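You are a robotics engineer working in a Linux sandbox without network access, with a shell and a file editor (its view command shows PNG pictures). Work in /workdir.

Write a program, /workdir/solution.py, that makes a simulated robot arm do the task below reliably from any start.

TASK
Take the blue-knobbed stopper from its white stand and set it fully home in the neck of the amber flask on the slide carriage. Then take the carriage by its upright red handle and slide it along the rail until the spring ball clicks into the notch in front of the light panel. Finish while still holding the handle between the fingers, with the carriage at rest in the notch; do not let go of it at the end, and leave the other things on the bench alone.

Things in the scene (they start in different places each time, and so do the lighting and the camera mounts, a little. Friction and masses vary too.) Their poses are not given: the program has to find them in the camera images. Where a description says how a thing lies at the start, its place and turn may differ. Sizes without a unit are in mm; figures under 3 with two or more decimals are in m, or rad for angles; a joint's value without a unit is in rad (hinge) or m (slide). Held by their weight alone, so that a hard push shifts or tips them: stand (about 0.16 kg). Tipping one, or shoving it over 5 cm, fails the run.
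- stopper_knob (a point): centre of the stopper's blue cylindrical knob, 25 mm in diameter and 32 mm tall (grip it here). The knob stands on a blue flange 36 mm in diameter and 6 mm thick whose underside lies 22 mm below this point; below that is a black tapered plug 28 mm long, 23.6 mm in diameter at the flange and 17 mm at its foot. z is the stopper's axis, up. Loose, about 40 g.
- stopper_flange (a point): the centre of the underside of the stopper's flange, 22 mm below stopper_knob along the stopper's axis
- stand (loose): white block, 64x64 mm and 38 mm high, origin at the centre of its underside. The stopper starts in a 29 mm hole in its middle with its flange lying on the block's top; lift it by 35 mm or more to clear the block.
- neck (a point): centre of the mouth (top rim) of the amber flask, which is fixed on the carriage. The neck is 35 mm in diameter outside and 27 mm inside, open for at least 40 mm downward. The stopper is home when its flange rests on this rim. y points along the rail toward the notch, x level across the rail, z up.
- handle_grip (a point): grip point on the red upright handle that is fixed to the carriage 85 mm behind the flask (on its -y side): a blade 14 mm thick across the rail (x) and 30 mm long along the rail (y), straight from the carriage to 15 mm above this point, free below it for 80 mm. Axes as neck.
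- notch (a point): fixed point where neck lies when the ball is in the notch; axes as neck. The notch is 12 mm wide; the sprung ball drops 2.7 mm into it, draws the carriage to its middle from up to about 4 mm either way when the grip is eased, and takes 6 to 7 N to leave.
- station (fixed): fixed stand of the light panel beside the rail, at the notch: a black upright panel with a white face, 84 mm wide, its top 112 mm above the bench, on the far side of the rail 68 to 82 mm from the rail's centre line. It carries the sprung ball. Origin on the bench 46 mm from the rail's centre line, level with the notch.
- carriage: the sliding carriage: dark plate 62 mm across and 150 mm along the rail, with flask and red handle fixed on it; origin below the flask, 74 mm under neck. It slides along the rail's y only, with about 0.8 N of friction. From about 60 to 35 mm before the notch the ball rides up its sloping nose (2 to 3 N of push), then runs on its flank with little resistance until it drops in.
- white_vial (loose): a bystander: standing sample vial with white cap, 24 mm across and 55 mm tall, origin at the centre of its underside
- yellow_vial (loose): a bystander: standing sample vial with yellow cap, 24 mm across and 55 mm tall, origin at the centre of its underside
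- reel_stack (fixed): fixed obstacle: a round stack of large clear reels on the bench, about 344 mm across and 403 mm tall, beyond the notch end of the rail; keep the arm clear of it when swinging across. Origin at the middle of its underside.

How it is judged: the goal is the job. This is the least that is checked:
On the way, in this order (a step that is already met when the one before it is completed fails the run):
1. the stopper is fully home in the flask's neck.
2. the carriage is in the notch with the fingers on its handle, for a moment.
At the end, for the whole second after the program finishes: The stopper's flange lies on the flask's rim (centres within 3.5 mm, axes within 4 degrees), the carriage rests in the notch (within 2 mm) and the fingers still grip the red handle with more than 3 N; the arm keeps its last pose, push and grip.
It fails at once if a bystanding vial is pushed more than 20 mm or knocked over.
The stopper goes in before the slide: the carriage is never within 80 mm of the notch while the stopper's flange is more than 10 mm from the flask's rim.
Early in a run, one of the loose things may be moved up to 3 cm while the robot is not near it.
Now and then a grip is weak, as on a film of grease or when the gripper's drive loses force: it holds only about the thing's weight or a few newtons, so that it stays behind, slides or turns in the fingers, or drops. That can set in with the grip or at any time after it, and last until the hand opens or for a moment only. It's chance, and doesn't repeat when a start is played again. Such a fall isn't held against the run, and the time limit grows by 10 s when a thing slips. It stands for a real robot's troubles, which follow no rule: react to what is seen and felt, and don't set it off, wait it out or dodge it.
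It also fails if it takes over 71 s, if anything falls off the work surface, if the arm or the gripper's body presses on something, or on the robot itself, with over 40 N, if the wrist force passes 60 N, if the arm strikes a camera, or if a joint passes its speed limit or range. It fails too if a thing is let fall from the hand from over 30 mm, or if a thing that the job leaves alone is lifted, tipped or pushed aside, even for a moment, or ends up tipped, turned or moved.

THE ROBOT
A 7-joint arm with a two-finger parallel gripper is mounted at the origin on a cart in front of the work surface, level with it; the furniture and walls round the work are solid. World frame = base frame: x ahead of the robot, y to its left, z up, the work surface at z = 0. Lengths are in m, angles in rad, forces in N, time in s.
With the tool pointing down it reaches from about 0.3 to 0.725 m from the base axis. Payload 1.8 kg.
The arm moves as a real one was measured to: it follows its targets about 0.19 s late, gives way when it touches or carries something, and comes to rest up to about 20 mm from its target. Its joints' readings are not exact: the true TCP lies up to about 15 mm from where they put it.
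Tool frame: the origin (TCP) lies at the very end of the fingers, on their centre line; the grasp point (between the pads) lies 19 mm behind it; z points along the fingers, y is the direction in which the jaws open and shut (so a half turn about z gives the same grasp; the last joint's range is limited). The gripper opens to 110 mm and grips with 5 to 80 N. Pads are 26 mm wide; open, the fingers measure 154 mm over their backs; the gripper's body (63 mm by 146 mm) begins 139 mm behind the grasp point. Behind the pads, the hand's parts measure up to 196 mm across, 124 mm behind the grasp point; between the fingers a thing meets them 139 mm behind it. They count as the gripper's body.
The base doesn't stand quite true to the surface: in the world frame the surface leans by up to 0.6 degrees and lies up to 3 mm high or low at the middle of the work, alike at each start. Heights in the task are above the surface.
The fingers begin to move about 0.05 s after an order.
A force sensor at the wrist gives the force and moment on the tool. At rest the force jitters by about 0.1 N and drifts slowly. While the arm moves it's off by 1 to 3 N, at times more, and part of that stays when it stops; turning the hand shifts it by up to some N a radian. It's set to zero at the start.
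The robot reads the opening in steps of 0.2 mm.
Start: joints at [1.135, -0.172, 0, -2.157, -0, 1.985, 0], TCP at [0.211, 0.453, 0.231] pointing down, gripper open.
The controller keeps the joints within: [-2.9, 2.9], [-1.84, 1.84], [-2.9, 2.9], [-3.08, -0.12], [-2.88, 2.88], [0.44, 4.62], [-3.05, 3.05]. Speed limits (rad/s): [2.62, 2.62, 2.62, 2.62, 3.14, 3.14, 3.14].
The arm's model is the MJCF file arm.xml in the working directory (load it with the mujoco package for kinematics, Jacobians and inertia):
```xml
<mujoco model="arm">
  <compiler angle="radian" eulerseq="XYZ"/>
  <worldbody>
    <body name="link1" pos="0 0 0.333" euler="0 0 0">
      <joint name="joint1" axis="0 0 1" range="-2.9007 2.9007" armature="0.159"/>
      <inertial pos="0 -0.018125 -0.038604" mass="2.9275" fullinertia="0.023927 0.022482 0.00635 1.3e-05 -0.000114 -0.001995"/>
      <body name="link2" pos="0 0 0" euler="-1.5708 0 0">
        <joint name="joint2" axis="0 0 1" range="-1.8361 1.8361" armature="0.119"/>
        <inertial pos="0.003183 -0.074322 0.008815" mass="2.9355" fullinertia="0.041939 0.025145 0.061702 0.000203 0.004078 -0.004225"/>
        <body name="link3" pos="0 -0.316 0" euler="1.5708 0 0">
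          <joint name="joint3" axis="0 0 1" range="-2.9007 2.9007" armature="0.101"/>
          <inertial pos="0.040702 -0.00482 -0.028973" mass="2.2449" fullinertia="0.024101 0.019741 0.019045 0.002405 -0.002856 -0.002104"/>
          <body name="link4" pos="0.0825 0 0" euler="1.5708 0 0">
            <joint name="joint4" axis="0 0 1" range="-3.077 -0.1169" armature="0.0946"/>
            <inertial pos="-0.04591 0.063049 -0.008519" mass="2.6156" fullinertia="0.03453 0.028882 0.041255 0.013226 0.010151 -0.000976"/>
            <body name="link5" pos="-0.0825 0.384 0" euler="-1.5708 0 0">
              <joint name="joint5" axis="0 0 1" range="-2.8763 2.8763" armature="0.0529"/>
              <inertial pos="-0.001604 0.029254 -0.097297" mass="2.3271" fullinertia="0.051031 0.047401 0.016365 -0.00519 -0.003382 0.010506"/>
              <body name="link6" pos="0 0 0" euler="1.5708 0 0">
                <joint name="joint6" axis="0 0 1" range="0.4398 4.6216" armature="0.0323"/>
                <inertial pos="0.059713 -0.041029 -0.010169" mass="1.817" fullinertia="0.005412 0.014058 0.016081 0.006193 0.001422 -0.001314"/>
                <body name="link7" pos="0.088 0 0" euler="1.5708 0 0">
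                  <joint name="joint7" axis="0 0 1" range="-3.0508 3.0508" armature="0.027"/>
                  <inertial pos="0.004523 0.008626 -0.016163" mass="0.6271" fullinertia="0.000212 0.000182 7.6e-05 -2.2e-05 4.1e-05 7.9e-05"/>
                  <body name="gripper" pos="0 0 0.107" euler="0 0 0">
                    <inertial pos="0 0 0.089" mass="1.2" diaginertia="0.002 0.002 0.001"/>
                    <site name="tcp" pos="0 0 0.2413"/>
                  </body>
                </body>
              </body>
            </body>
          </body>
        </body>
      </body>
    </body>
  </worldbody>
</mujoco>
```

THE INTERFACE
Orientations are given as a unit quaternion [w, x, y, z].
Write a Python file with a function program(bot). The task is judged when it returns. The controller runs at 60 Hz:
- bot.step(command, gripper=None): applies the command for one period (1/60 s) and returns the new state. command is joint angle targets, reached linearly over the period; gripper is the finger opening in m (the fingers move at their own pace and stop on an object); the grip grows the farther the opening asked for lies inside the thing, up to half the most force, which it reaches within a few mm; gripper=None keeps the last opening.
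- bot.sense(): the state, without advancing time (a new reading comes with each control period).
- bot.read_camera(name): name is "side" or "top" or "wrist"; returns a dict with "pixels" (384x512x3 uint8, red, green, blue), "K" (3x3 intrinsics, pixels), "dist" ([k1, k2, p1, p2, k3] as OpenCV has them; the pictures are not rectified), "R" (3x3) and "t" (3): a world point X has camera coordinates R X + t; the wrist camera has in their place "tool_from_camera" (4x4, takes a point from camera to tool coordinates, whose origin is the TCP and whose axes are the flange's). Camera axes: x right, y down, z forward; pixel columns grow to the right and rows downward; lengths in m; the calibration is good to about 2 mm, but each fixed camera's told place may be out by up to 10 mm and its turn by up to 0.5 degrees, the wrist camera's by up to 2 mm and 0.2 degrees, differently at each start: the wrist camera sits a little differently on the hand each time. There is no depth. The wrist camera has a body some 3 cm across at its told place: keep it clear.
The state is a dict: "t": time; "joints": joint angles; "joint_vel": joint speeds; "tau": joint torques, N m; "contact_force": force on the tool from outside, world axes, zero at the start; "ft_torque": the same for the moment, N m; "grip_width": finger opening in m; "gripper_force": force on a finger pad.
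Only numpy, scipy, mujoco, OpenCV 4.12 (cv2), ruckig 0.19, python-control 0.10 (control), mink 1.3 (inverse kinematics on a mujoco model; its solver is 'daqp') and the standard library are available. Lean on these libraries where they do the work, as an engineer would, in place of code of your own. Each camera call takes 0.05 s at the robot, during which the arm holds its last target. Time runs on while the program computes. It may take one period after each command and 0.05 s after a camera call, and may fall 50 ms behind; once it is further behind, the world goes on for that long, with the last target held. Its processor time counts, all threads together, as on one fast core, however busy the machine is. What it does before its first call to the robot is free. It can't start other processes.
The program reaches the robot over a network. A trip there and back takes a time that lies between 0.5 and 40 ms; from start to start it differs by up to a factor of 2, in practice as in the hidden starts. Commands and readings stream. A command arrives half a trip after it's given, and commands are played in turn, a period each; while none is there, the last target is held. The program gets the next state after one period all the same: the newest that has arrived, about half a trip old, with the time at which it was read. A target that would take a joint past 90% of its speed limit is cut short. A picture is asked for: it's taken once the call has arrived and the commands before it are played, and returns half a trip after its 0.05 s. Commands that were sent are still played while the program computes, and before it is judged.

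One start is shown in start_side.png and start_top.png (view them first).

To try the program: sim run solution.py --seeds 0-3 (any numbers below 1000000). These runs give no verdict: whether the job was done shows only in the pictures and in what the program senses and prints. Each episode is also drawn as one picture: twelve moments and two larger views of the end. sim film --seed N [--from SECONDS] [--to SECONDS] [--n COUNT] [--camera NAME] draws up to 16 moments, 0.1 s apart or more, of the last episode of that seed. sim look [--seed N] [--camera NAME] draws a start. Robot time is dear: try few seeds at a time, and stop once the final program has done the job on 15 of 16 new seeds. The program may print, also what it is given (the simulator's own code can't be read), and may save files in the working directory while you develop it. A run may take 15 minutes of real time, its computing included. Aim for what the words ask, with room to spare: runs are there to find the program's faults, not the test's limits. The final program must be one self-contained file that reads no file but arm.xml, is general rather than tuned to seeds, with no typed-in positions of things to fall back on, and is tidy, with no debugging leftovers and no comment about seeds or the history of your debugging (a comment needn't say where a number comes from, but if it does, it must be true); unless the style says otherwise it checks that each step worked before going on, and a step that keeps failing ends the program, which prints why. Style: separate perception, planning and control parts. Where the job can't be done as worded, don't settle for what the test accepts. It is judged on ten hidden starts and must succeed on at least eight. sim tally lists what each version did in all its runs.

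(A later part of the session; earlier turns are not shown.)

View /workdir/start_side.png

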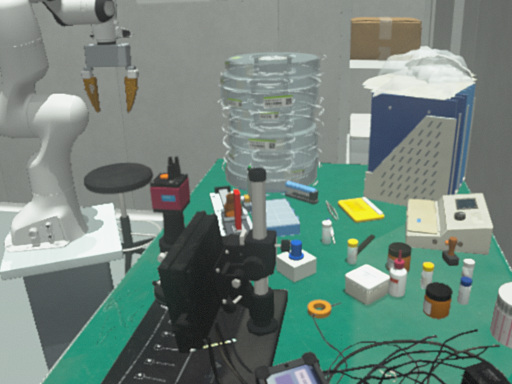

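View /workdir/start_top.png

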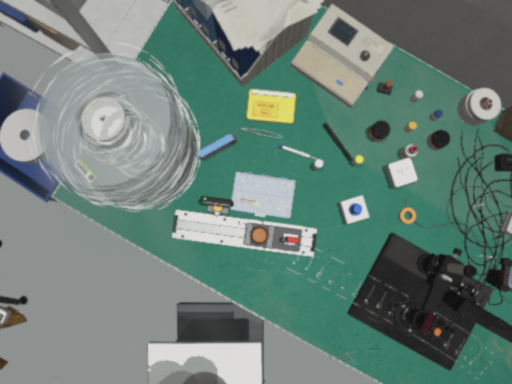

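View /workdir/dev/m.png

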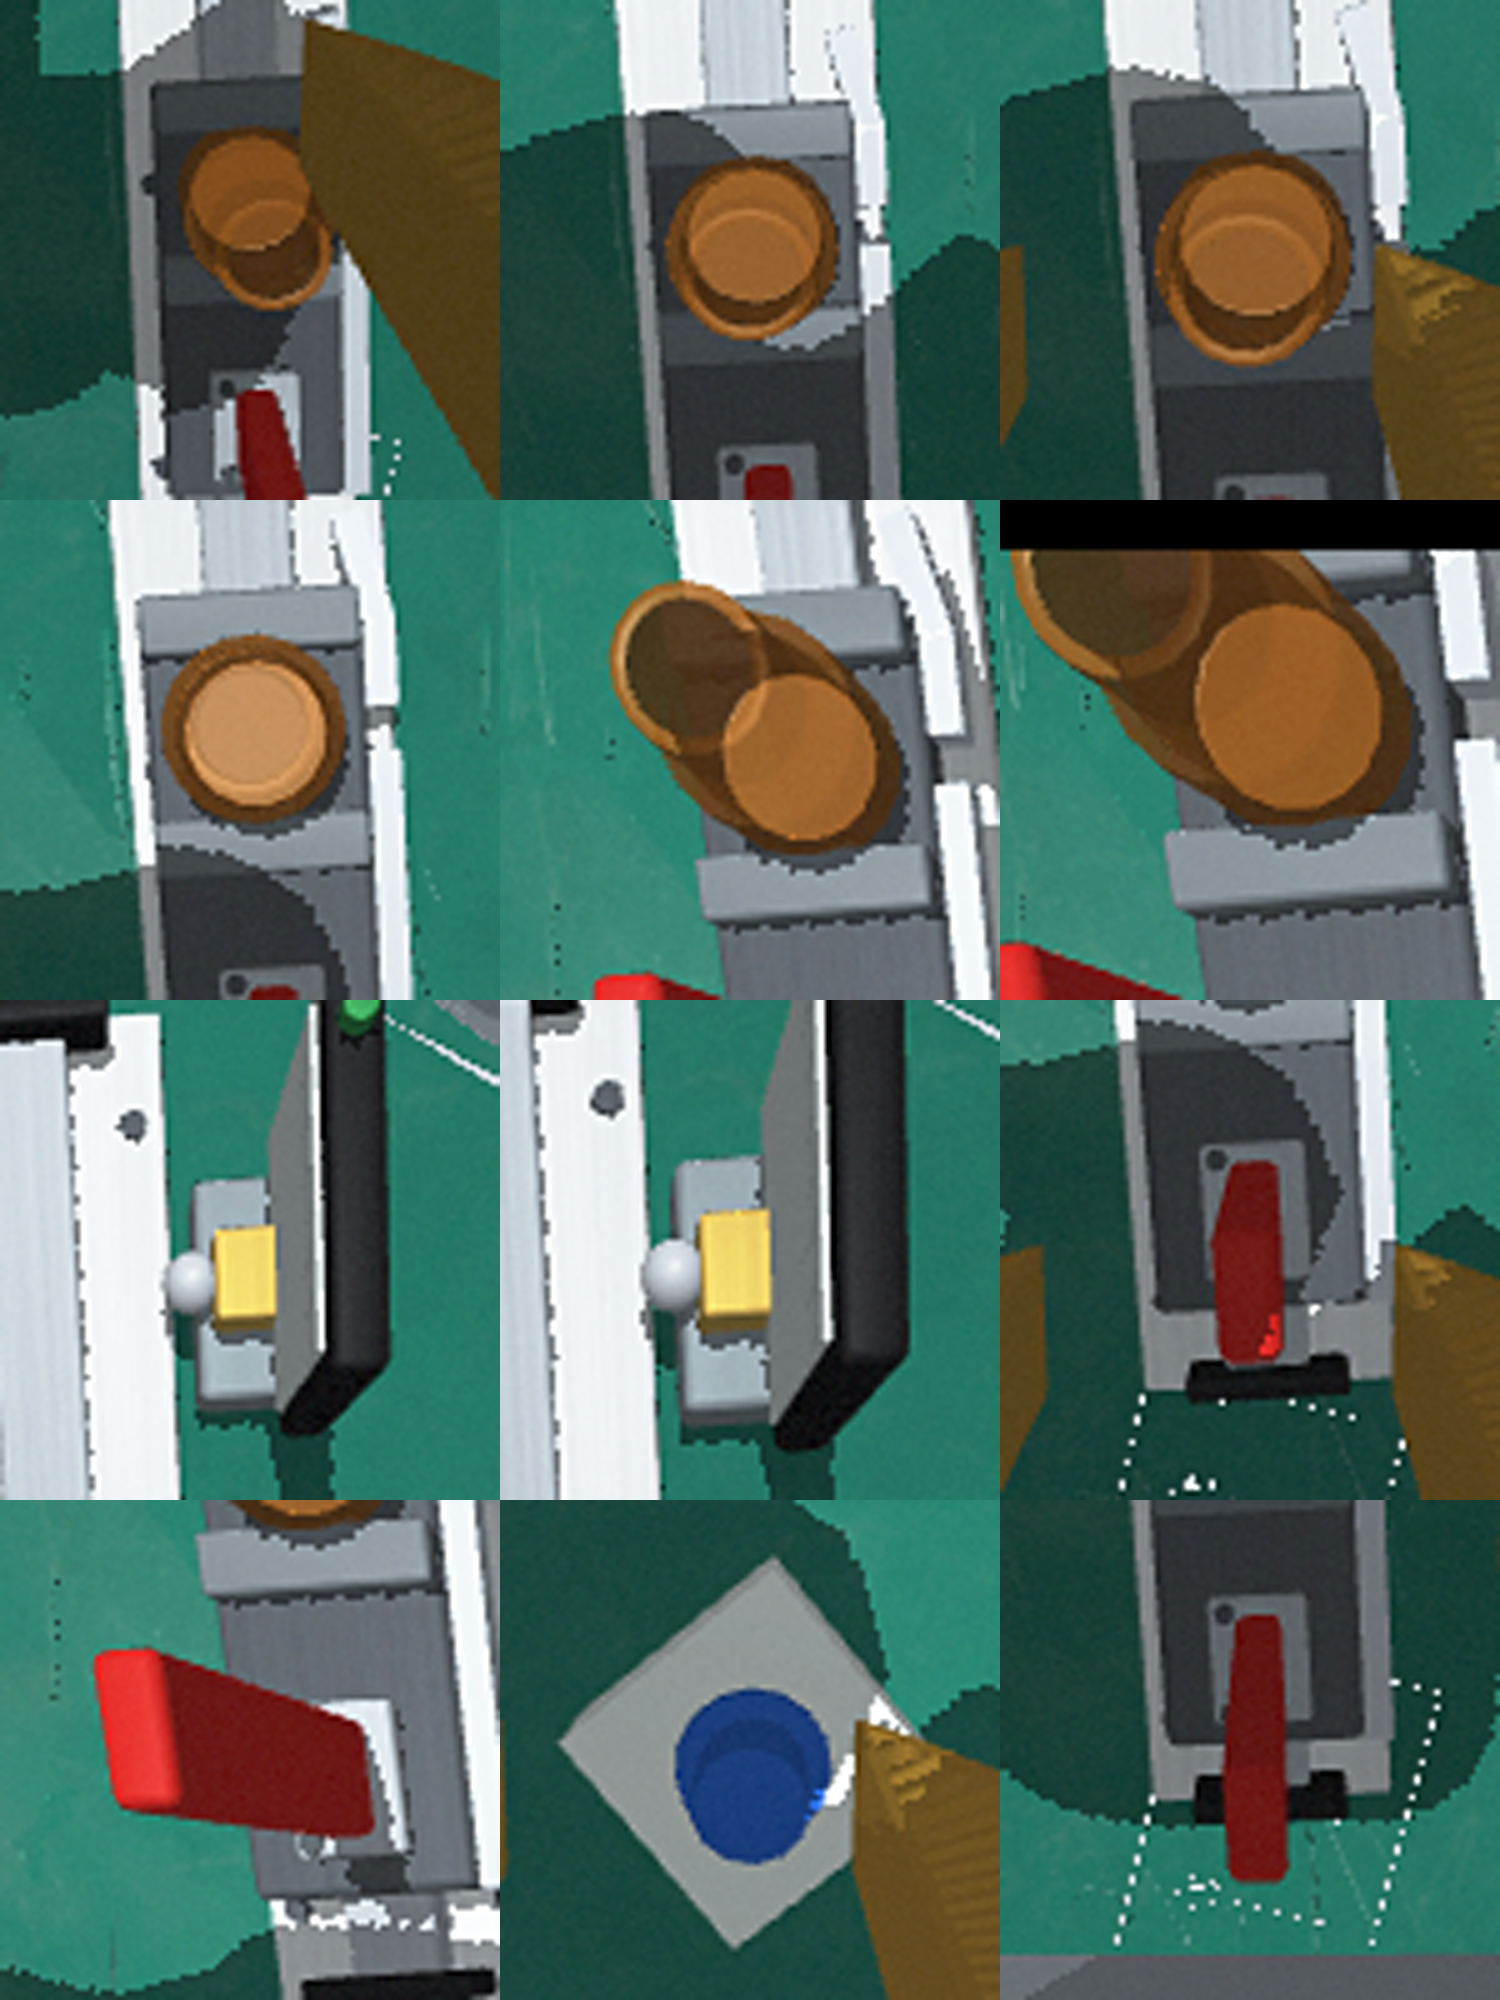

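```bash
cd /workdir; cat > dev/c1.py <<'E'
import pickle,cv2,numpy as np,mujoco
from scipy.optimize import least_squares
from scipy.spatial.transform import Rotation as Ro
np.set_printoptions(precision=4,suppress=True,linewidth=150)
log,pics=pickle.load(open('dev/p1.pkl','rb'))
ims=[p[1]['pixels'] for p in pics]
for k,pts in [(1,[(258,200),(243,200),(258,213),(180,230),(180,250),(330,225),(260,280),(295,65),(240,225)]),(3,[(248,140),(233,137),(205,235)]),(4,[(115,30),(140,50),(122,50),(105,110),(135,120),(256,200),(420,60)])]:
    h=cv2.cvtColor(ims[k],cv2.COLOR_RGB2HSV)
    for u,v in pts: print(k,(u,v),ims[k][v,u],h[v,u])
T=[]
for k in (1,2,3,4):
    h=cv2.cvtColor(cv2.GaussianBlur(ims[k],(0,0),.7),cv2.COLOR_RGB2HSV)
    o=cv2.applyColorMap(np.clip(((h[...,0].astype(int)+5)%180)*7,0,255).astype(np.uint8),cv2.COLORMAP_JET);o[h[...,1]<90]=0
    T.append(cv2.resize(o,None,fx=1.5,fy=1.5,interpolation=0))
cv2.imwrite('dev/m.png',np.vstack([np.hstack(T[:2]),np.hstack(T[2:])]))
E
python dev/c1.py
```

View /workdir/dev/m.png

```text
1 (258, 200) [154 100  50] [ 14 172 154]
1 (243, 200) [106  67  30] [ 15 183 106]
1 (258, 213) [82 48 15] [ 15 208  82]
1 (180, 230) [85 65 25] [ 20 180  85]
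1 (180, 250) [ 49 120 103] [ 83 151 120]
1 (330, 225) [91 67 27] [ 19 179  91]
1 (260, 280) [110  21  20] [  0 209 110]
1 (295, 65) [245 221 110] [ 25 141 245]
1 (240, 225) [58 60 63] [108  20  63]
3 (248, 140) [196 144  92] [ 15 135 196]
3 (233, 137) [96 60 26] [ 15 186  96]
3 (205, 235) [87 69 27] [ 21 176  87]
4 (115, 30) [83 57 33] [ 14 154  83]
4 (140, 50) [163 102  45] [ 14 185 163]
4 (122, 50) [88 55 20] [ 15 197  88]
4 (105, 110) [234  52  46] [  1 205 234]
4 (135, 120) [108  20  20] [  0 208 108]
4 (256, 200) [ 28  60 123] [110 197 123]
4 (420, 60) [ 42 140 120] [ 84 179 140]
```

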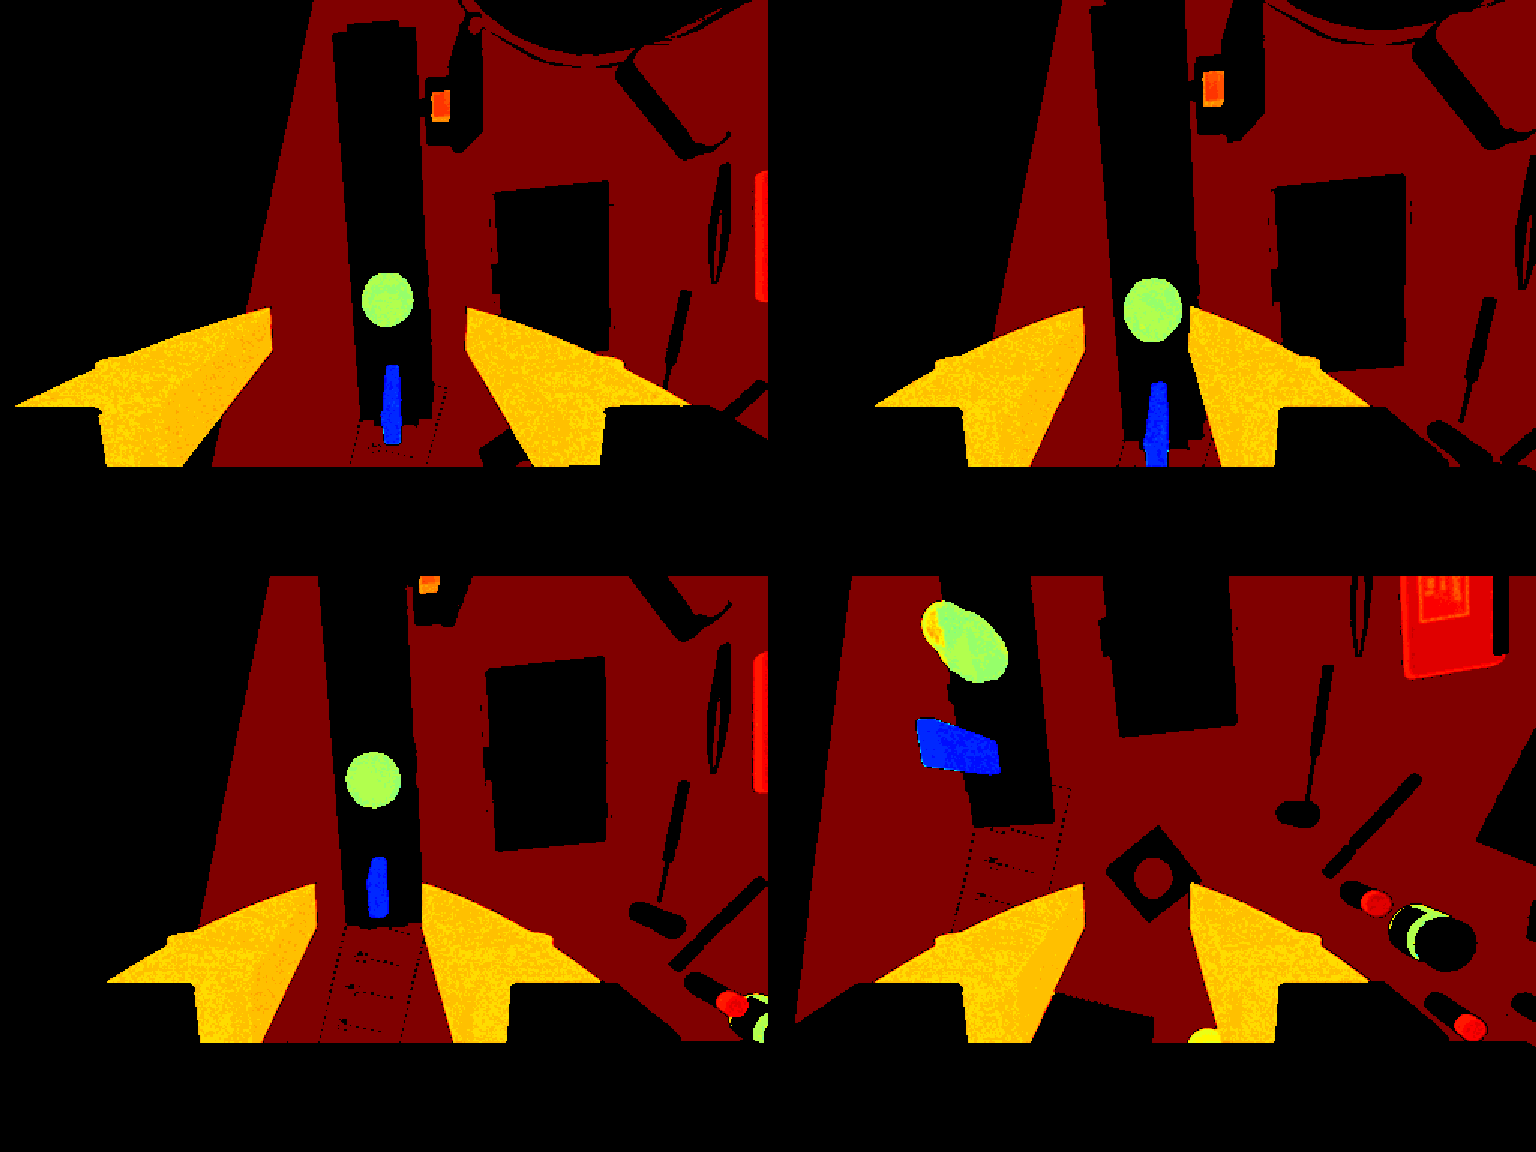

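```bash
cd /workdir; cat > dev/c2.py <<'E'
import pickle,cv2,numpy as np,mujoco
from scipy.optimize import least_squares
from scipy.spatial.transform import Rotation as Ro
np.set_printoptions(precision=2,suppress=True,linewidth=170)
m=mujoco.MjModel.from_xml_path('arm.xml');D=mujoco.MjData(m)
def fk(q):
    D.qpos[:]=q;mujoco.mj_kinematics(m,D);T=np.eye(4);T[:3,3]=D.site_xpos[0];T[:3,:3]=D.site_xmat[0].reshape(3,3);return T
log,pics=pickle.load(open('dev/p1.pkl','rb'))
def proj(k,X,dr=np.zeros(3)):
    n,c,s=pics[k];E=np.eye(4);E[:3,:3]=Ro.from_rotvec(dr).as_matrix()
    T=fk(s['joints'])@E@c['tool_from_camera'];Y=(X-T[:3,3])@T[:3,:3];return Y[:,:2]/Y[:,2:]*c['K'][0,0]+c['K'][:2,2]
def outline(k,kind,X):
    n,c,s=pics[k];im=c['pixels'].astype(np.float32);h=cv2.cvtColor(c['pixels'],cv2.COLOR_RGB2HSV).astype(int);H,S=h[...,0],h[...,1]
    M={'f':(H>6)&(H<28)&(S>80),'h':((H<6)|(H>172))&(S>120),'b':(H>102)&(H<122)&(S>110),'y':(H>17)&(H<32)&(S>70)}[kind]
    occ=np.zeros(M.shape,np.uint8);T=fk(s['joints']);w=s['grip_width']/2
    for sg in (-1,1):
        P=np.array([[x,sg*(w+y),z] for x in(-.014,.014) for y,z in((0,0),(.004,0),(0,-.12),(.035,-.12))])
        cv2.fillConvexPoly(occ,cv2.convexHull(proj(k,P@T[:3,:3].T+T[:3,3]).astype(np.int32)),1)
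    occ[308:]=1;occ[:1]=1;occ=cv2.dilate(occ,np.ones((5,5),np.uint8))
    M=(M&(occ==0)).astype(np.uint8);M=cv2.morphologyEx(M,cv2.MORPH_OPEN,np.ones((2,2),np.uint8)) if 0 else M
    n,L,st,ce=cv2.connectedComponentsWithStats(M,connectivity=4);uv=proj(k,np.array([X]))[0]
    d=np.linalg.norm(ce-uv,axis=1)+1e3*(st[:,4]<60);d[0]=1e9;M=(L==d.argmin()).astype(np.uint8)
    cs,_=cv2.findContours(M,cv2.RETR_EXTERNAL,cv2.CHAIN_APPROX_NONE);cv2.drawContours(M,cs,-1,1,-1)
    v,u=np.nonzero((M[:,1:]!=M[:,:-1])&(occ[:,1:]+occ[:,:-1]==0));A=np.c_[u+.5,v]
    v,u=np.nonzero((M[1:]!=M[:-1])&(occ[1:]+occ[:-1]==0));return np.r_[A,np.c_[u,v+.5]]
a=np.linspace(0,2*np.pi,40,endpoint=False)
def ring(r,z): return np.c_[r*np.cos(a),r*np.sin(a),z+0*a]
def box(x,y,z0,z1): return np.array([[i*x,j*y,z] for i in(-1,1) for j in(-1,1) for z in(z0,z1)])
def sd(P,pts):
    Hh=P[cv2.convexHull(P.astype(np.float32),returnPoints=False)[:,0]];e=np.roll(Hh,-1,0)-Hh;n=np.c_[e[:,1],-e[:,0]];n/=np.linalg.norm(n,axis=1)[:,None]
    return (pts@n.T-(n*Hh).sum(1)).max(1)
O={'f':{k:outline(k,'f',[.409,-.145,.06]) for k in (0,1,2,3,4,5,7)},'h':{k:outline(k,'h',[.39,-.23,.09]) for k in (1,2,3,4,5,6,7,8)},'b':{k:outline(k,'b',[.496,-.366,.05]) for k in (4,5,6,7,8)},'y':{k:outline(k,'y',[.48,0,.03]) for k in (0,1,2)}}
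names='nx ny nz yaw rb zb zs zn hx hy hz0 hz1 hoff bx by bz Yx Yy Yz Yw Yl Yh rx ry rz rn'.split()
x0=np.array([409,-145,100,-10,23,-74,-25,-15,7,15,-65,35,-85,496,-366,60,50,160,35,10,10,15,0,0,0,17.5],float)
def models(x):
    p=dict(zip(names,x));R=Ro.from_euler('z',p['yaw'],degrees=True).as_matrix();N=x[:3]
    W=lambda P:(P@R.T+N)/1e3
    return {'f':[W(np.r_[ring(p['rb'],p['zb']),ring(p['rb'],p['zs']),ring(p['rn'],p['zn'])]),W(np.r_[ring(p['rn'],p['zn']),ring(p['rn'],0)])],
     'h':[W(box(p['hx'],p['hy'],p['hz0'],p['hz1'])+[0,p['hoff'],0])],
     'b':[(np.r_[ring(12.5,-16),ring(12.5,16)]+x[13:16])/1e3,(np.r_[ring(18,-22),ring(18,-16)]+x[13:16])/1e3],
     'y':[W(box(p['Yw'],p['Yl'],-p['Yh'],0)+[p['Yx'],p['Yy'],p['Yz']-100])]}
def res(x,split=False):
    Ms=models(x);r={}
    for kind in O:
        for k,pts in O[kind].items(): r[kind,k]=np.min([sd(proj(k,P,np.radians(x[22:25])),pts) for P in Ms[kind]],0)
    return r if split else np.r_[np.concatenate(list(r.values())),(x-x0)*.02,x[22:25]*w,(x[25]-17.5)*20]
for w in (1e3,1):
    s=least_squares(res,x0,loss='soft_l1',f_scale=.5,diff_step=None)
    print({n:round(float(v),2) for n,v in zip(names,s.x)},s.cost);print({k:(round(float(v.mean()),2),round(float(v.std()),2)) for k,v in res(s.x,True).items()})
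T=[]
Ms=models(s.x)
for k in (0,1,2,3,4,5):
    im=cv2.resize(pics[k][1]['pixels'][:320,50:350,::-1],None,fx=2.5,fy=2.5,interpolation=cv2.INTER_CUBIC)
    for kind in Ms:
        for P in Ms[kind]: cv2.polylines(im,[cv2.convexHull((((proj(k,P,np.radians(s.x[22:25]))-[50,0]+.5)*2.5-.5)*16).astype(np.int32))],True,(255,0,255),1,cv2.LINE_AA,4)
    T.append(im)
cv2.imwrite('dev/m.png',np.vstack([np.hstack(T[:3]),np.hstack(T[3:])]))
E
time python dev/c2.py
```

View /workdir/dev/m.png

```text
{'nx': 405.06, 'ny': -160.83, 'nz': 102.27, 'yaw': -10.51, 'rb': 23.67, 'zb': -57.66, 'zs': -31.89, 'zn': -12.53, 'hx': 6.48, 'hy': 14.24, 'hz0': -50.82, 'hz1': 46.73, 'hoff': -83.1, 'bx': 498.71, 'by': -385.18, 'bz': 57.41, 'Yx': 60.85, 'Yy': 172.73, 'Yz': 47.53, 'Yw': 7.84, 'Yl': 11.78, 'Yh': 10.01, 'rx': 0.0, 'ry': 0.0, 'rz': 0.8, 'rn': 16.58} 1270.6795963736288
{('f', 0): (-0.61, 1.74), ('f', 1): (0.12, 1.04), ('f', 2): (0.16, 1.61), ('f', 3): (0.06, 0.43), ('f', 4): (0.09, 0.89), ('f', 5): (-0.14, 0.8), ('f', 7): (-0.22, 0.76), ('h', 1): (0.2, 0.86), ('h', 2): (0.5, 0.92), ('h', 3): (0.19, 0.98), ('h', 4): (-0.04, 1.57), ('h', 5): (-0.13, 0.87), ('h', 6): (0.0, 0.9), ('h', 7): (-0.11, 0.85), ('h', 8): (0.28, 1.14), ('b', 4): (-0.14, 0.73), ('b', 5): (-0.08, 0.43), ('b', 6): (-0.03, 0.49), ('b', 7): (-0.06, 0.44), ('b', 8): (-0.11, 0.59), ('y', 0): (0.02, 1.38), ('y', 1): (-0.03, 0.68), ('y', 2): (0.02, 0.5)}
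{'nx': 406.87, 'ny': -155.45, 'nz': 103.81, 'yaw': -11.94, 'rb': 23.87, 'zb': -57.29, 'zs': -30.96, 'zn': -13.8, 'hx': 6.66, 'hy': 14.32, 'hz0': -54.01, 'hz1': 44.42, 'hoff': -85.32, 'bx': 498.54, 'by': -382.0, 'bz': 59.94, 'Yx': 58.68, 'Yy': 173.29, 'Yz': 42.88, 'Yw': 7.95, 'Yl': 11.87, 'Yh': 10.74, 'rx': 0.39, 'ry': 1.64, 'rz': 1.77, 'rn': 17.43} 305.6052863472523
{('f', 0): (-0.23, 0.36), ('f', 1): (-0.05, 0.31), ('f', 2): (-0.07, 0.34), ('f', 3): (-0.11, 0.88), ('f', 4): (-0.08, 0.54), ('f', 5): (-0.07, 0.81), ('f', 7): (-0.15, 0.81), ('h', 1): (0.12, 0.53), ('h', 2): (0.3, 0.5), ('h', 3): (0.16, 0.62), ('h', 4): (-0.12, 0.36), ('h', 5): (-0.14, 0.39), ('h', 6): (0.09, 0.49), ('h', 7): (-0.09, 0.36), ('h', 8): (0.1, 0.35), ('b', 4): (-0.14, 0.32), ('b', 5): (-0.07, 0.27), ('b', 6): (-0.05, 0.36), ('b', 7): (-0.06, 0.28), ('b', 8): (-0.12, 0.42), ('y', 0): (-0.09, 0.66), ('y', 1): (-0.01, 0.37), ('y', 2): (0.06, 0.39)}

real	0m16.183s
user	0m30.809s
sys	0m0.938s
```

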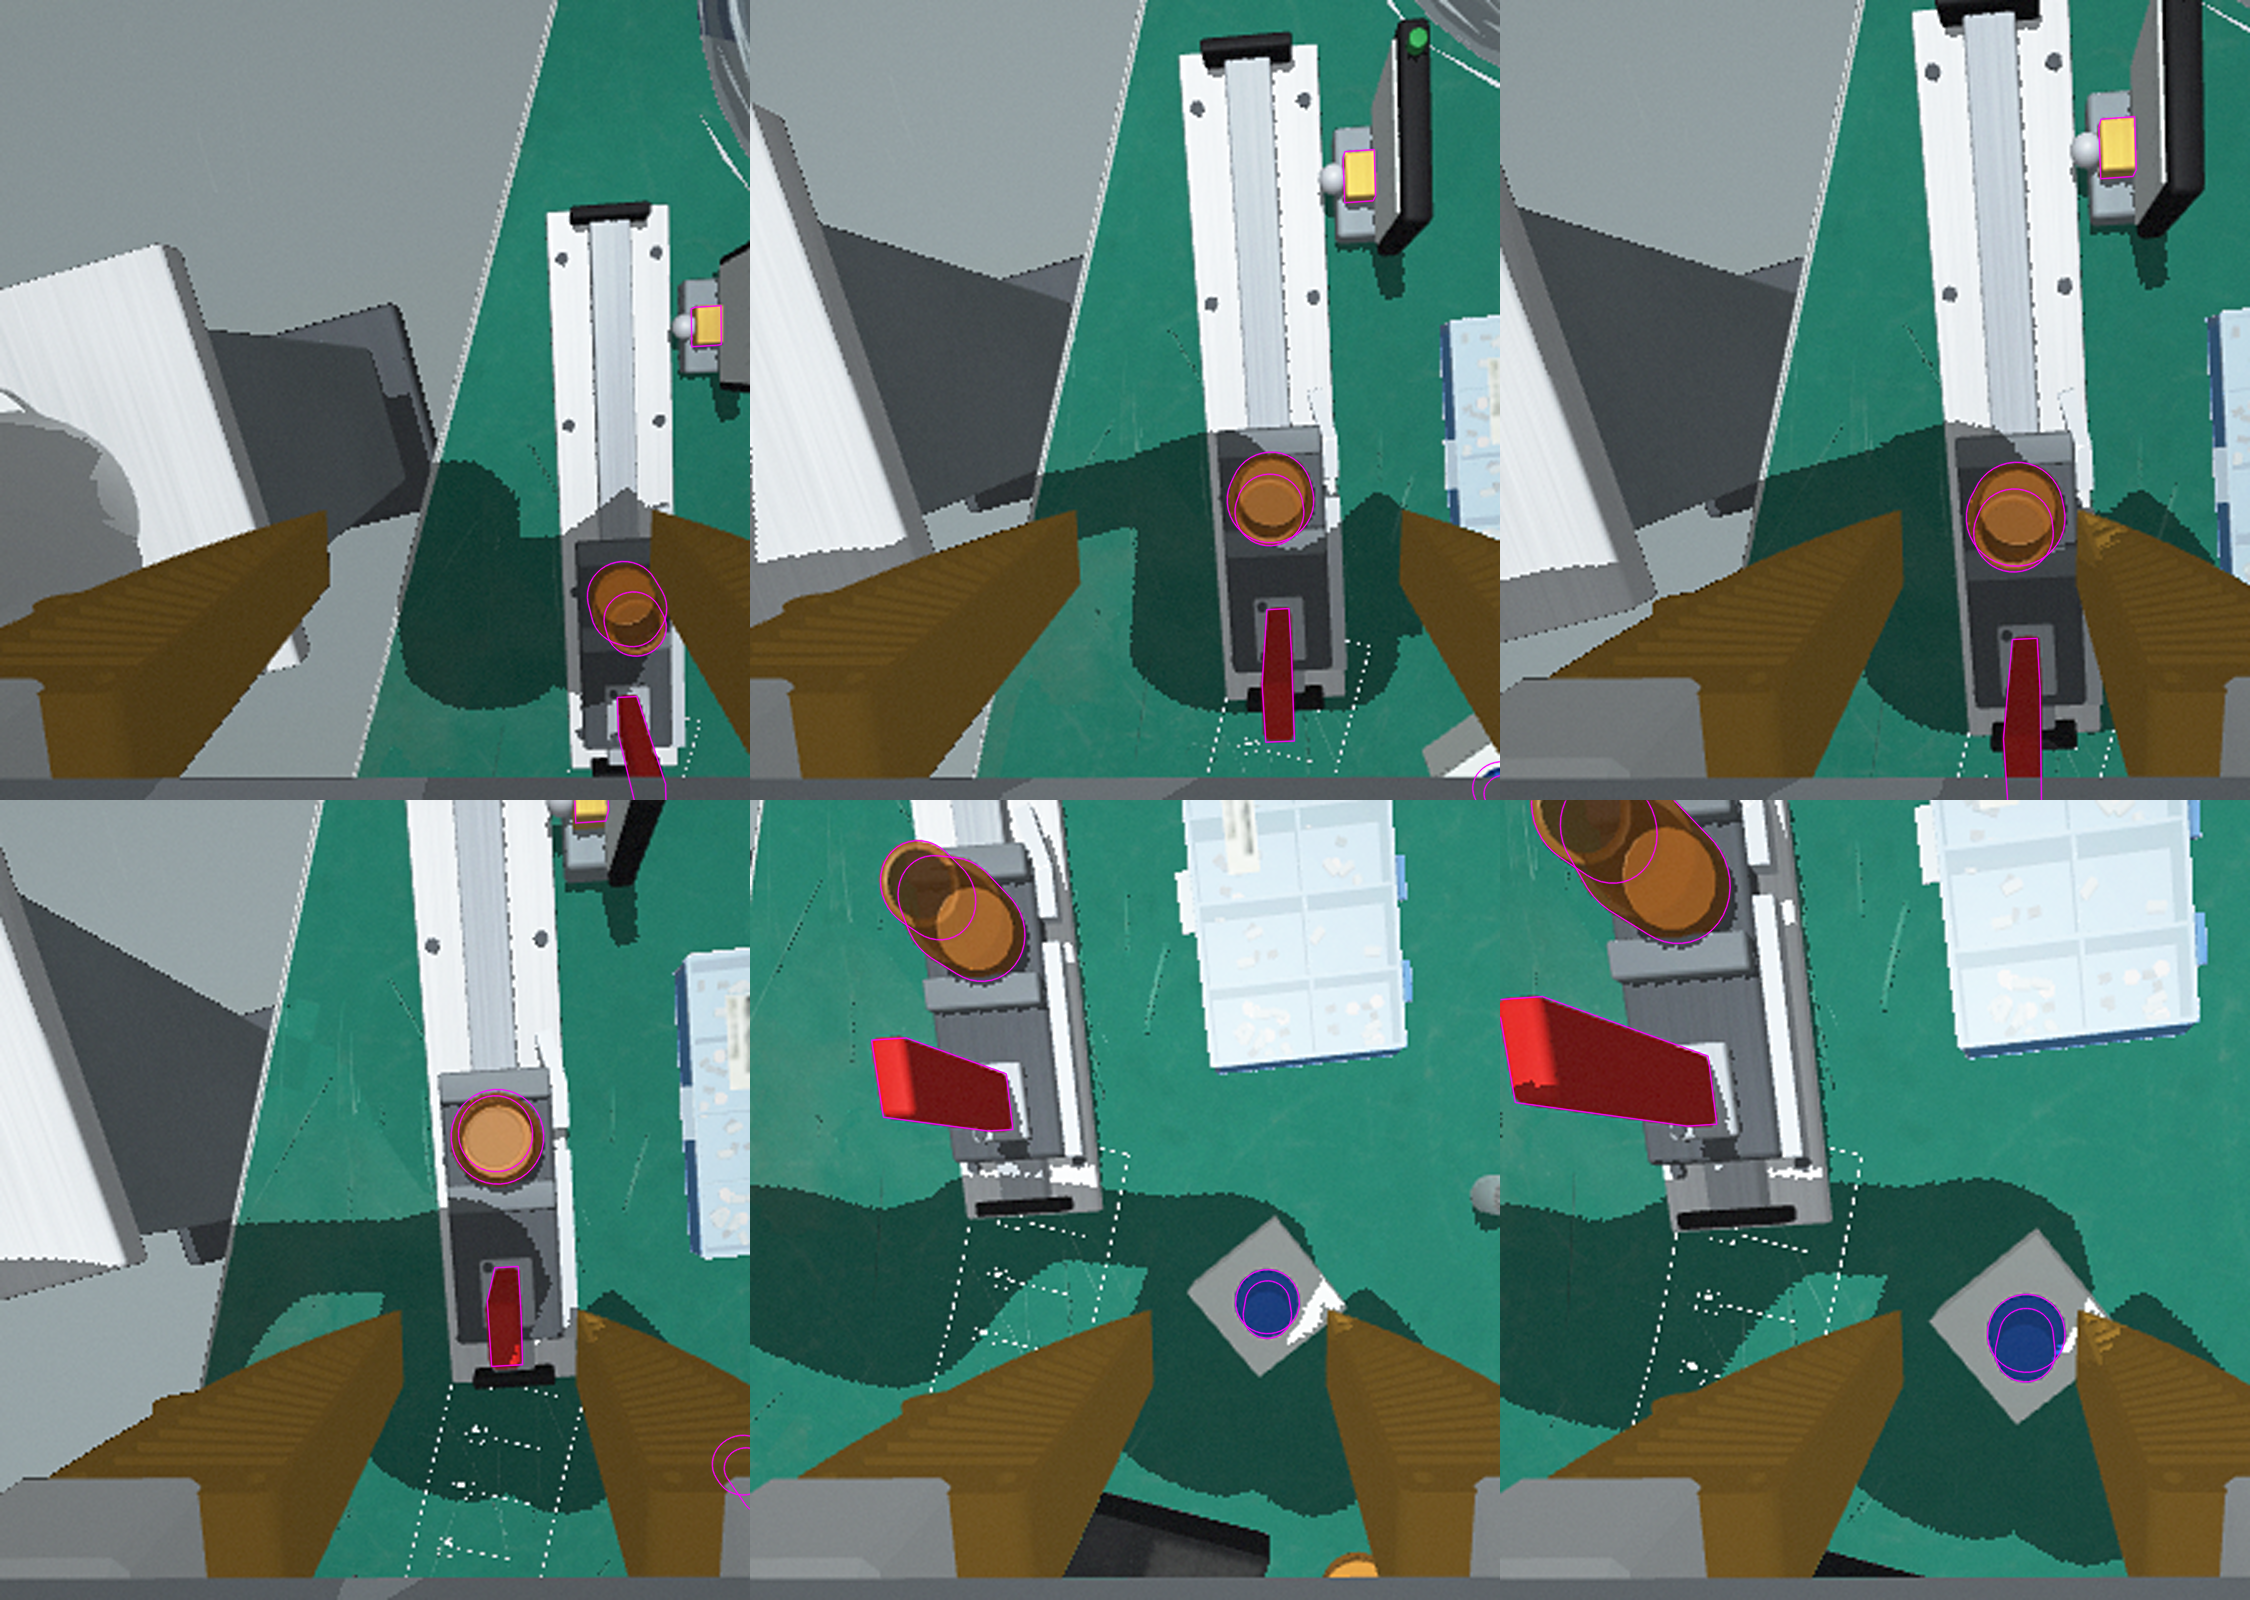

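```bash
cd /workdir; python - <<'E'
s=open('dev/c2.py').read()
s=s.replace("T=fk(s['joints'])@E@c['tool_from_camera']","T=fk(s['joints']+DQ)@E@c['tool_from_camera']").replace("def proj(","DQ=np.zeros(7)\ndef proj(")
s=s.replace("rx ry rz rn'","rx ry rz rn q1 q2 q3 q4 q5 q6 q7 tx ty rb2'").replace("0,0,0,17.5]","0,0,0,17.5,0,0,0,0,0,0,0,0,0,23]")
s=s.replace("    Ms=models(x);r={}","    Ms=models(x);r={};DQ[:]=np.radians(x[26:33])")
s=s.replace("(x[25]-17.5)*20]","(x[25]-17.5)*20,x[26:33]*1,x[33:35]*w2]").replace("for w in (1e3,1):","for w,w2 in ((10,1e3),(10,3)):")
s=s.replace("R=Ro.from_euler('z',p['yaw'],degrees=True)","R=Ro.from_euler('ZYX',[p['yaw'],p['ty'],p['tx']],degrees=True)").replace("ring(p['rb'],p['zs'])","ring(p['rb2'],p['zs'])")
open('dev/c3.py','w').write(s)
E
OMP_NUM_THREADS=1 python dev/c3.py
```

```text
{'nx': 401.72, 'ny': -147.37, 'nz': 95.27, 'yaw': -10.55, 'rb': 23.61, 'zb': -57.19, 'zs': -30.33, 'zn': -13.73, 'hx': 6.38, 'hy': 14.3, 'hz0': -52.63, 'hz1': 44.85, 'hoff': -85.37, 'bx': 496.84, 'by': -371.93, 'bz': 50.48, 'Yx': 59.19, 'Yy': 167.88, 'Yz': 37.86, 'Yw': 8.17, 'Yl': 17.88, 'Yh': 3.63, 'rx': -0.04, 'ry': 0.07, 'rz': 0.0, 'rn': 17.43, 'q1': 0.05, 'q2': 0.85, 'q3': 0.1, 'q4': -0.04, 'q5': 1.23, 'q6': -0.58, 'q7': 0.3, 'tx': -0.0, 'ty': 0.0, 'rb2': 23.89} 283.5343691098053
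{('f', 0): (-0.02, 0.45), ('f', 1): (-0.01, 0.31), ('f', 2): (-0.02, 0.32), ('f', 3): (-0.13, 0.31), ('f', 4): (-0.1, 0.49), ('f', 5): (-0.08, 0.78), ('f', 7): (-0.13, 0.76), ('h', 1): (0.11, 0.43), ('h', 2): (0.21, 0.32), ('h', 3): (0.07, 0.41), ('h', 4): (-0.11, 0.33), ('h', 5): (-0.11, 0.35), ('h', 6): (0.04, 0.33), ('h', 7): (-0.07, 0.33), ('h', 8): (0.12, 0.33), ('b', 4): (-0.16, 0.38), ('b', 5): (-0.11, 0.28), ('b', 6): (-0.1, 0.35), ('b', 7): (-0.11, 0.26), ('b', 8): (-0.13, 0.45), ('y', 0): (-0.37, 1.37), ('y', 1): (-0.42, 1.42), ('y', 2): (-0.45, 1.62)}
{'nx': 400.59, 'ny': -148.96, 'nz': 95.3, 'yaw': -10.87, 'rb': 23.68, 'zb': -57.06, 'zs': -30.25, 'zn': -13.84, 'hx': 6.42, 'hy': 14.3, 'hz0': -52.77, 'hz1': 44.83, 'hoff': -85.43, 'bx': 494.56, 'by': -374.31, 'bz': 50.81, 'Yx': 59.15, 'Yy': 167.97, 'Yz': 38.6, 'Yw': 8.14, 'Yl': 17.96, 'Yh': 4.06, 'rx': -0.02, 'ry': 0.03, 'rz': 0.0, 'rn': 17.46, 'q1': 0.0, 'q2': 0.7, 'q3': -0.08, 'q4': -0.16, 'q5': 1.15, 'q6': -0.57, 'q7': 0.4, 'tx': -0.21, 'ty': 0.1, 'rb2': 23.88} 281.42300334582376
{('f', 0): (-0.02, 0.43), ('f', 1): (0.0, 0.3), ('f', 2): (-0.01, 0.31), ('f', 3): (-0.12, 0.3), ('f', 4): (-0.11, 0.49), ('f', 5): (-0.09, 0.8), ('f', 7): (-0.14, 0.78), ('h', 1): (0.12, 0.43), ('h', 2): (0.22, 0.32), ('h', 3): (0.08, 0.42), ('h', 4): (-0.13, 0.32), ('h', 5): (-0.12, 0.35), ('h', 6): (0.04, 0.34), ('h', 7): (-0.08, 0.33), ('h', 8): (0.12, 0.32), ('b', 4): (-0.16, 0.36), ('b', 5): (-0.11, 0.29), ('b', 6): (-0.1, 0.35), ('b', 7): (-0.1, 0.27), ('b', 8): (-0.12, 0.46), ('y', 0): (-0.38, 1.37), ('y', 1): (-0.42, 1.42), ('y', 2): (-0.44, 1.63)}
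```

```bash
cd /workdir; cat > dev/id2.py <<'E'
exec(open('dev/id.py').read().split('for dl,lp')[0])
Kq=np.array([40,30,50,25,35,25,10.]);Dq=np.array([4,6,5,5,3,2,1.])
K=np.diag(Kq)+np.einsum('nij,i,nik->njk',Js,[400,400,400,15,15,15],Js);Dm=np.diag(Dq)+np.einsum('nij,i,nik->njk',Js,[37,37,37,2,2,2],Js)
f,ax=plt.subplots(7,1,figsize=(16,16))
for dl in (5,6):
    e=np.array([np.interp(ii-dl,ii,qc[:,j]) for j in range(7)]).T-q
    r=y-np.einsum('njk,nk->nj',K,e)+np.einsum('njk,nk->nj',Dm,v)
    for j in range(7): ax[j].plot(t,r[:,j]);ax[j].grid(True)
plt.tight_layout();plt.savefig('dev/m.png',dpi=80)
print(K[-1],Dm[-1],Ms[-1],sep='\n')
E
python dev/id2.py
python - <<'E'
s=open('/workdir/dev/c3.py').read()
s=s.replace("((10,1e3),(10,3))","((10,1e3),)").replace("50,160,35,10,10,15","59,168,38,8,12,10").replace("409,-145,100,-10,23,-74,-25,-15,7,15,-65,35,-85,496,-366,60","402,-147,95,-10.5,23.7,-57,-30,-14,6.5,14.3,-53,45,-85,497,-372,50").replace("17.5,0,0,0,0,0,0,0,0,0,23]","17.5,0,.8,0,0,1.2,-.6,.3,0,0,23.7]")
s=s.split("T=[]\nMs=")[0]+'''
T=[];Ms=models(s.x)
for k,(u,v) in [(4,(130,50)),(5,(110,50)),(0,(300,250))]:
    im=cv2.resize(pics[k][1]['pixels'][v-50:v+50,u-50:u+50,::-1],None,fx=7,fy=7,interpolation=0)
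    for P in Ms['f']: cv2.polylines(im,[cv2.convexHull((((proj(k,P,np.radians(s.x[22:25]))-[u-50,v-50]+.5)*7-.5)*16).astype(np.int32))],True,(255,0,255),1,cv2.LINE_AA,4)
    for p in O['f'][k]: cv2.circle(im,tuple(((p-[u-50,v-50]+.5)*7).astype(int)),1,(0,255,255),-1)
    T.append(im)
cv2.imwrite('dev/m2.png',np.hstack(T))
'''
open('/workdir/dev/c4.py','w').write(s)
E
OMP_NUM_THREADS=1 python dev/c4.py
```

View /workdir/dev/m.png

View /workdir/dev/m2.png

```text
(array([0.017, 0.1  , 0.108]), array([1632,    8,    3]))
[[ 206.814   -0.     158.595    0.001    3.026    0.001  -14.996]
 [  -0.     197.326    0.001 -123.143   -0.     -34.548   -0.   ]
 [ 158.595    0.001  201.825   -0.001    6.073    0.     -14.553]
 [   0.001 -123.143   -0.001  146.625   -0.      41.299    0.   ]
 [   3.026   -0.       6.073   -0.      50.818   -0.       7.84 ]
 [   0.001  -34.548    0.      41.299   -0.      47.677   -0.   ]
 [ -14.996   -0.     -14.553    0.       7.84    -0.      25.   ]]
[[ 20.043  -0.     15.261   0.     -0.052   0.     -2.   ]
 [ -0.     22.09    0.    -12.003  -0.     -3.808  -0.   ]
 [ 15.261   0.     19.656  -0.      0.378   0.     -1.94 ]
 [  0.    -12.003  -0.     16.863  -0.      4.433   0.   ]
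 [ -0.052  -0.      0.378  -0.      5.076  -0.      1.045]
 [  0.     -3.808   0.      4.433  -0.      4.71   -0.   ]
 [ -2.     -0.     -1.94    0.      1.045  -0.      3.   ]]
[[ 2.295 -0.013  1.875 -0.018  0.057 -0.002 -0.004]
 [-0.013  2.809 -0.022 -1.366 -0.02  -0.186  0.001]
 [ 1.875 -0.022  1.805 -0.013  0.064 -0.001 -0.003]
 [-0.018 -1.366 -0.013  1.339  0.021  0.229  0.   ]
 [ 0.057 -0.02   0.064  0.021  0.096  0.004  0.001]
 [-0.002 -0.186 -0.001  0.229  0.004  0.121 -0.   ]
 [-0.004  0.001 -0.003  0.     0.001 -0.     0.028]]
{'nx': 401.61, 'ny': -147.5, 'nz': 95.35, 'yaw': -10.57, 'rb': 23.61, 'zb': -57.2, 'zs': -30.33, 'zn': -13.77, 'hx': 6.38, 'hy': 14.3, 'hz0': -52.63, 'hz1': 44.86, 'hoff': -85.37, 'bx': 496.64, 'by': -372.11, 'bz': 50.57, 'Yx': 59.46, 'Yy': 173.51, 'Yz': 38.58, 'Yw': 8.08, 'Yl': 12.05, 'Yh': 10.43, 'rx': -0.05, 'ry': 0.06, 'rz': 0.0, 'rn': 17.43, 'q1': 0.03, 'q2': 0.85, 'q3': 0.09, 'q4': -0.02, 'q5': 1.24, 'q6': -0.61, 'q7': 0.29, 'tx': -0.0, 'ty': 0.0, 'rb2': 23.89} 231.4774958412276
{('f', 0): (-0.01, 0.45), ('f', 1): (-0.01, 0.31), ('f', 2): (-0.02, 0.32), ('f', 3): (-0.13, 0.31), ('f', 4): (-0.1, 0.49), ('f', 5): (-0.08, 0.78), ('f', 7): (-0.13, 0.76), ('h', 1): (0.11, 0.43), ('h', 2): (0.21, 0.32), ('h', 3): (0.07, 0.41), ('h', 4): (-0.11, 0.33), ('h', 5): (-0.11, 0.35), ('h', 6): (0.04, 0.33), ('h', 7): (-0.07, 0.33), ('h', 8): (0.12, 0.33), ('b', 4): (-0.16, 0.38), ('b', 5): (-0.11, 0.28), ('b', 6): (-0.1, 0.35), ('b', 7): (-0.11, 0.26), ('b', 8): (-0.13, 0.45), ('y', 0): (-0.09, 0.36), ('y', 1): (0.01, 0.34), ('y', 2): (0.07, 0.35)}
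```

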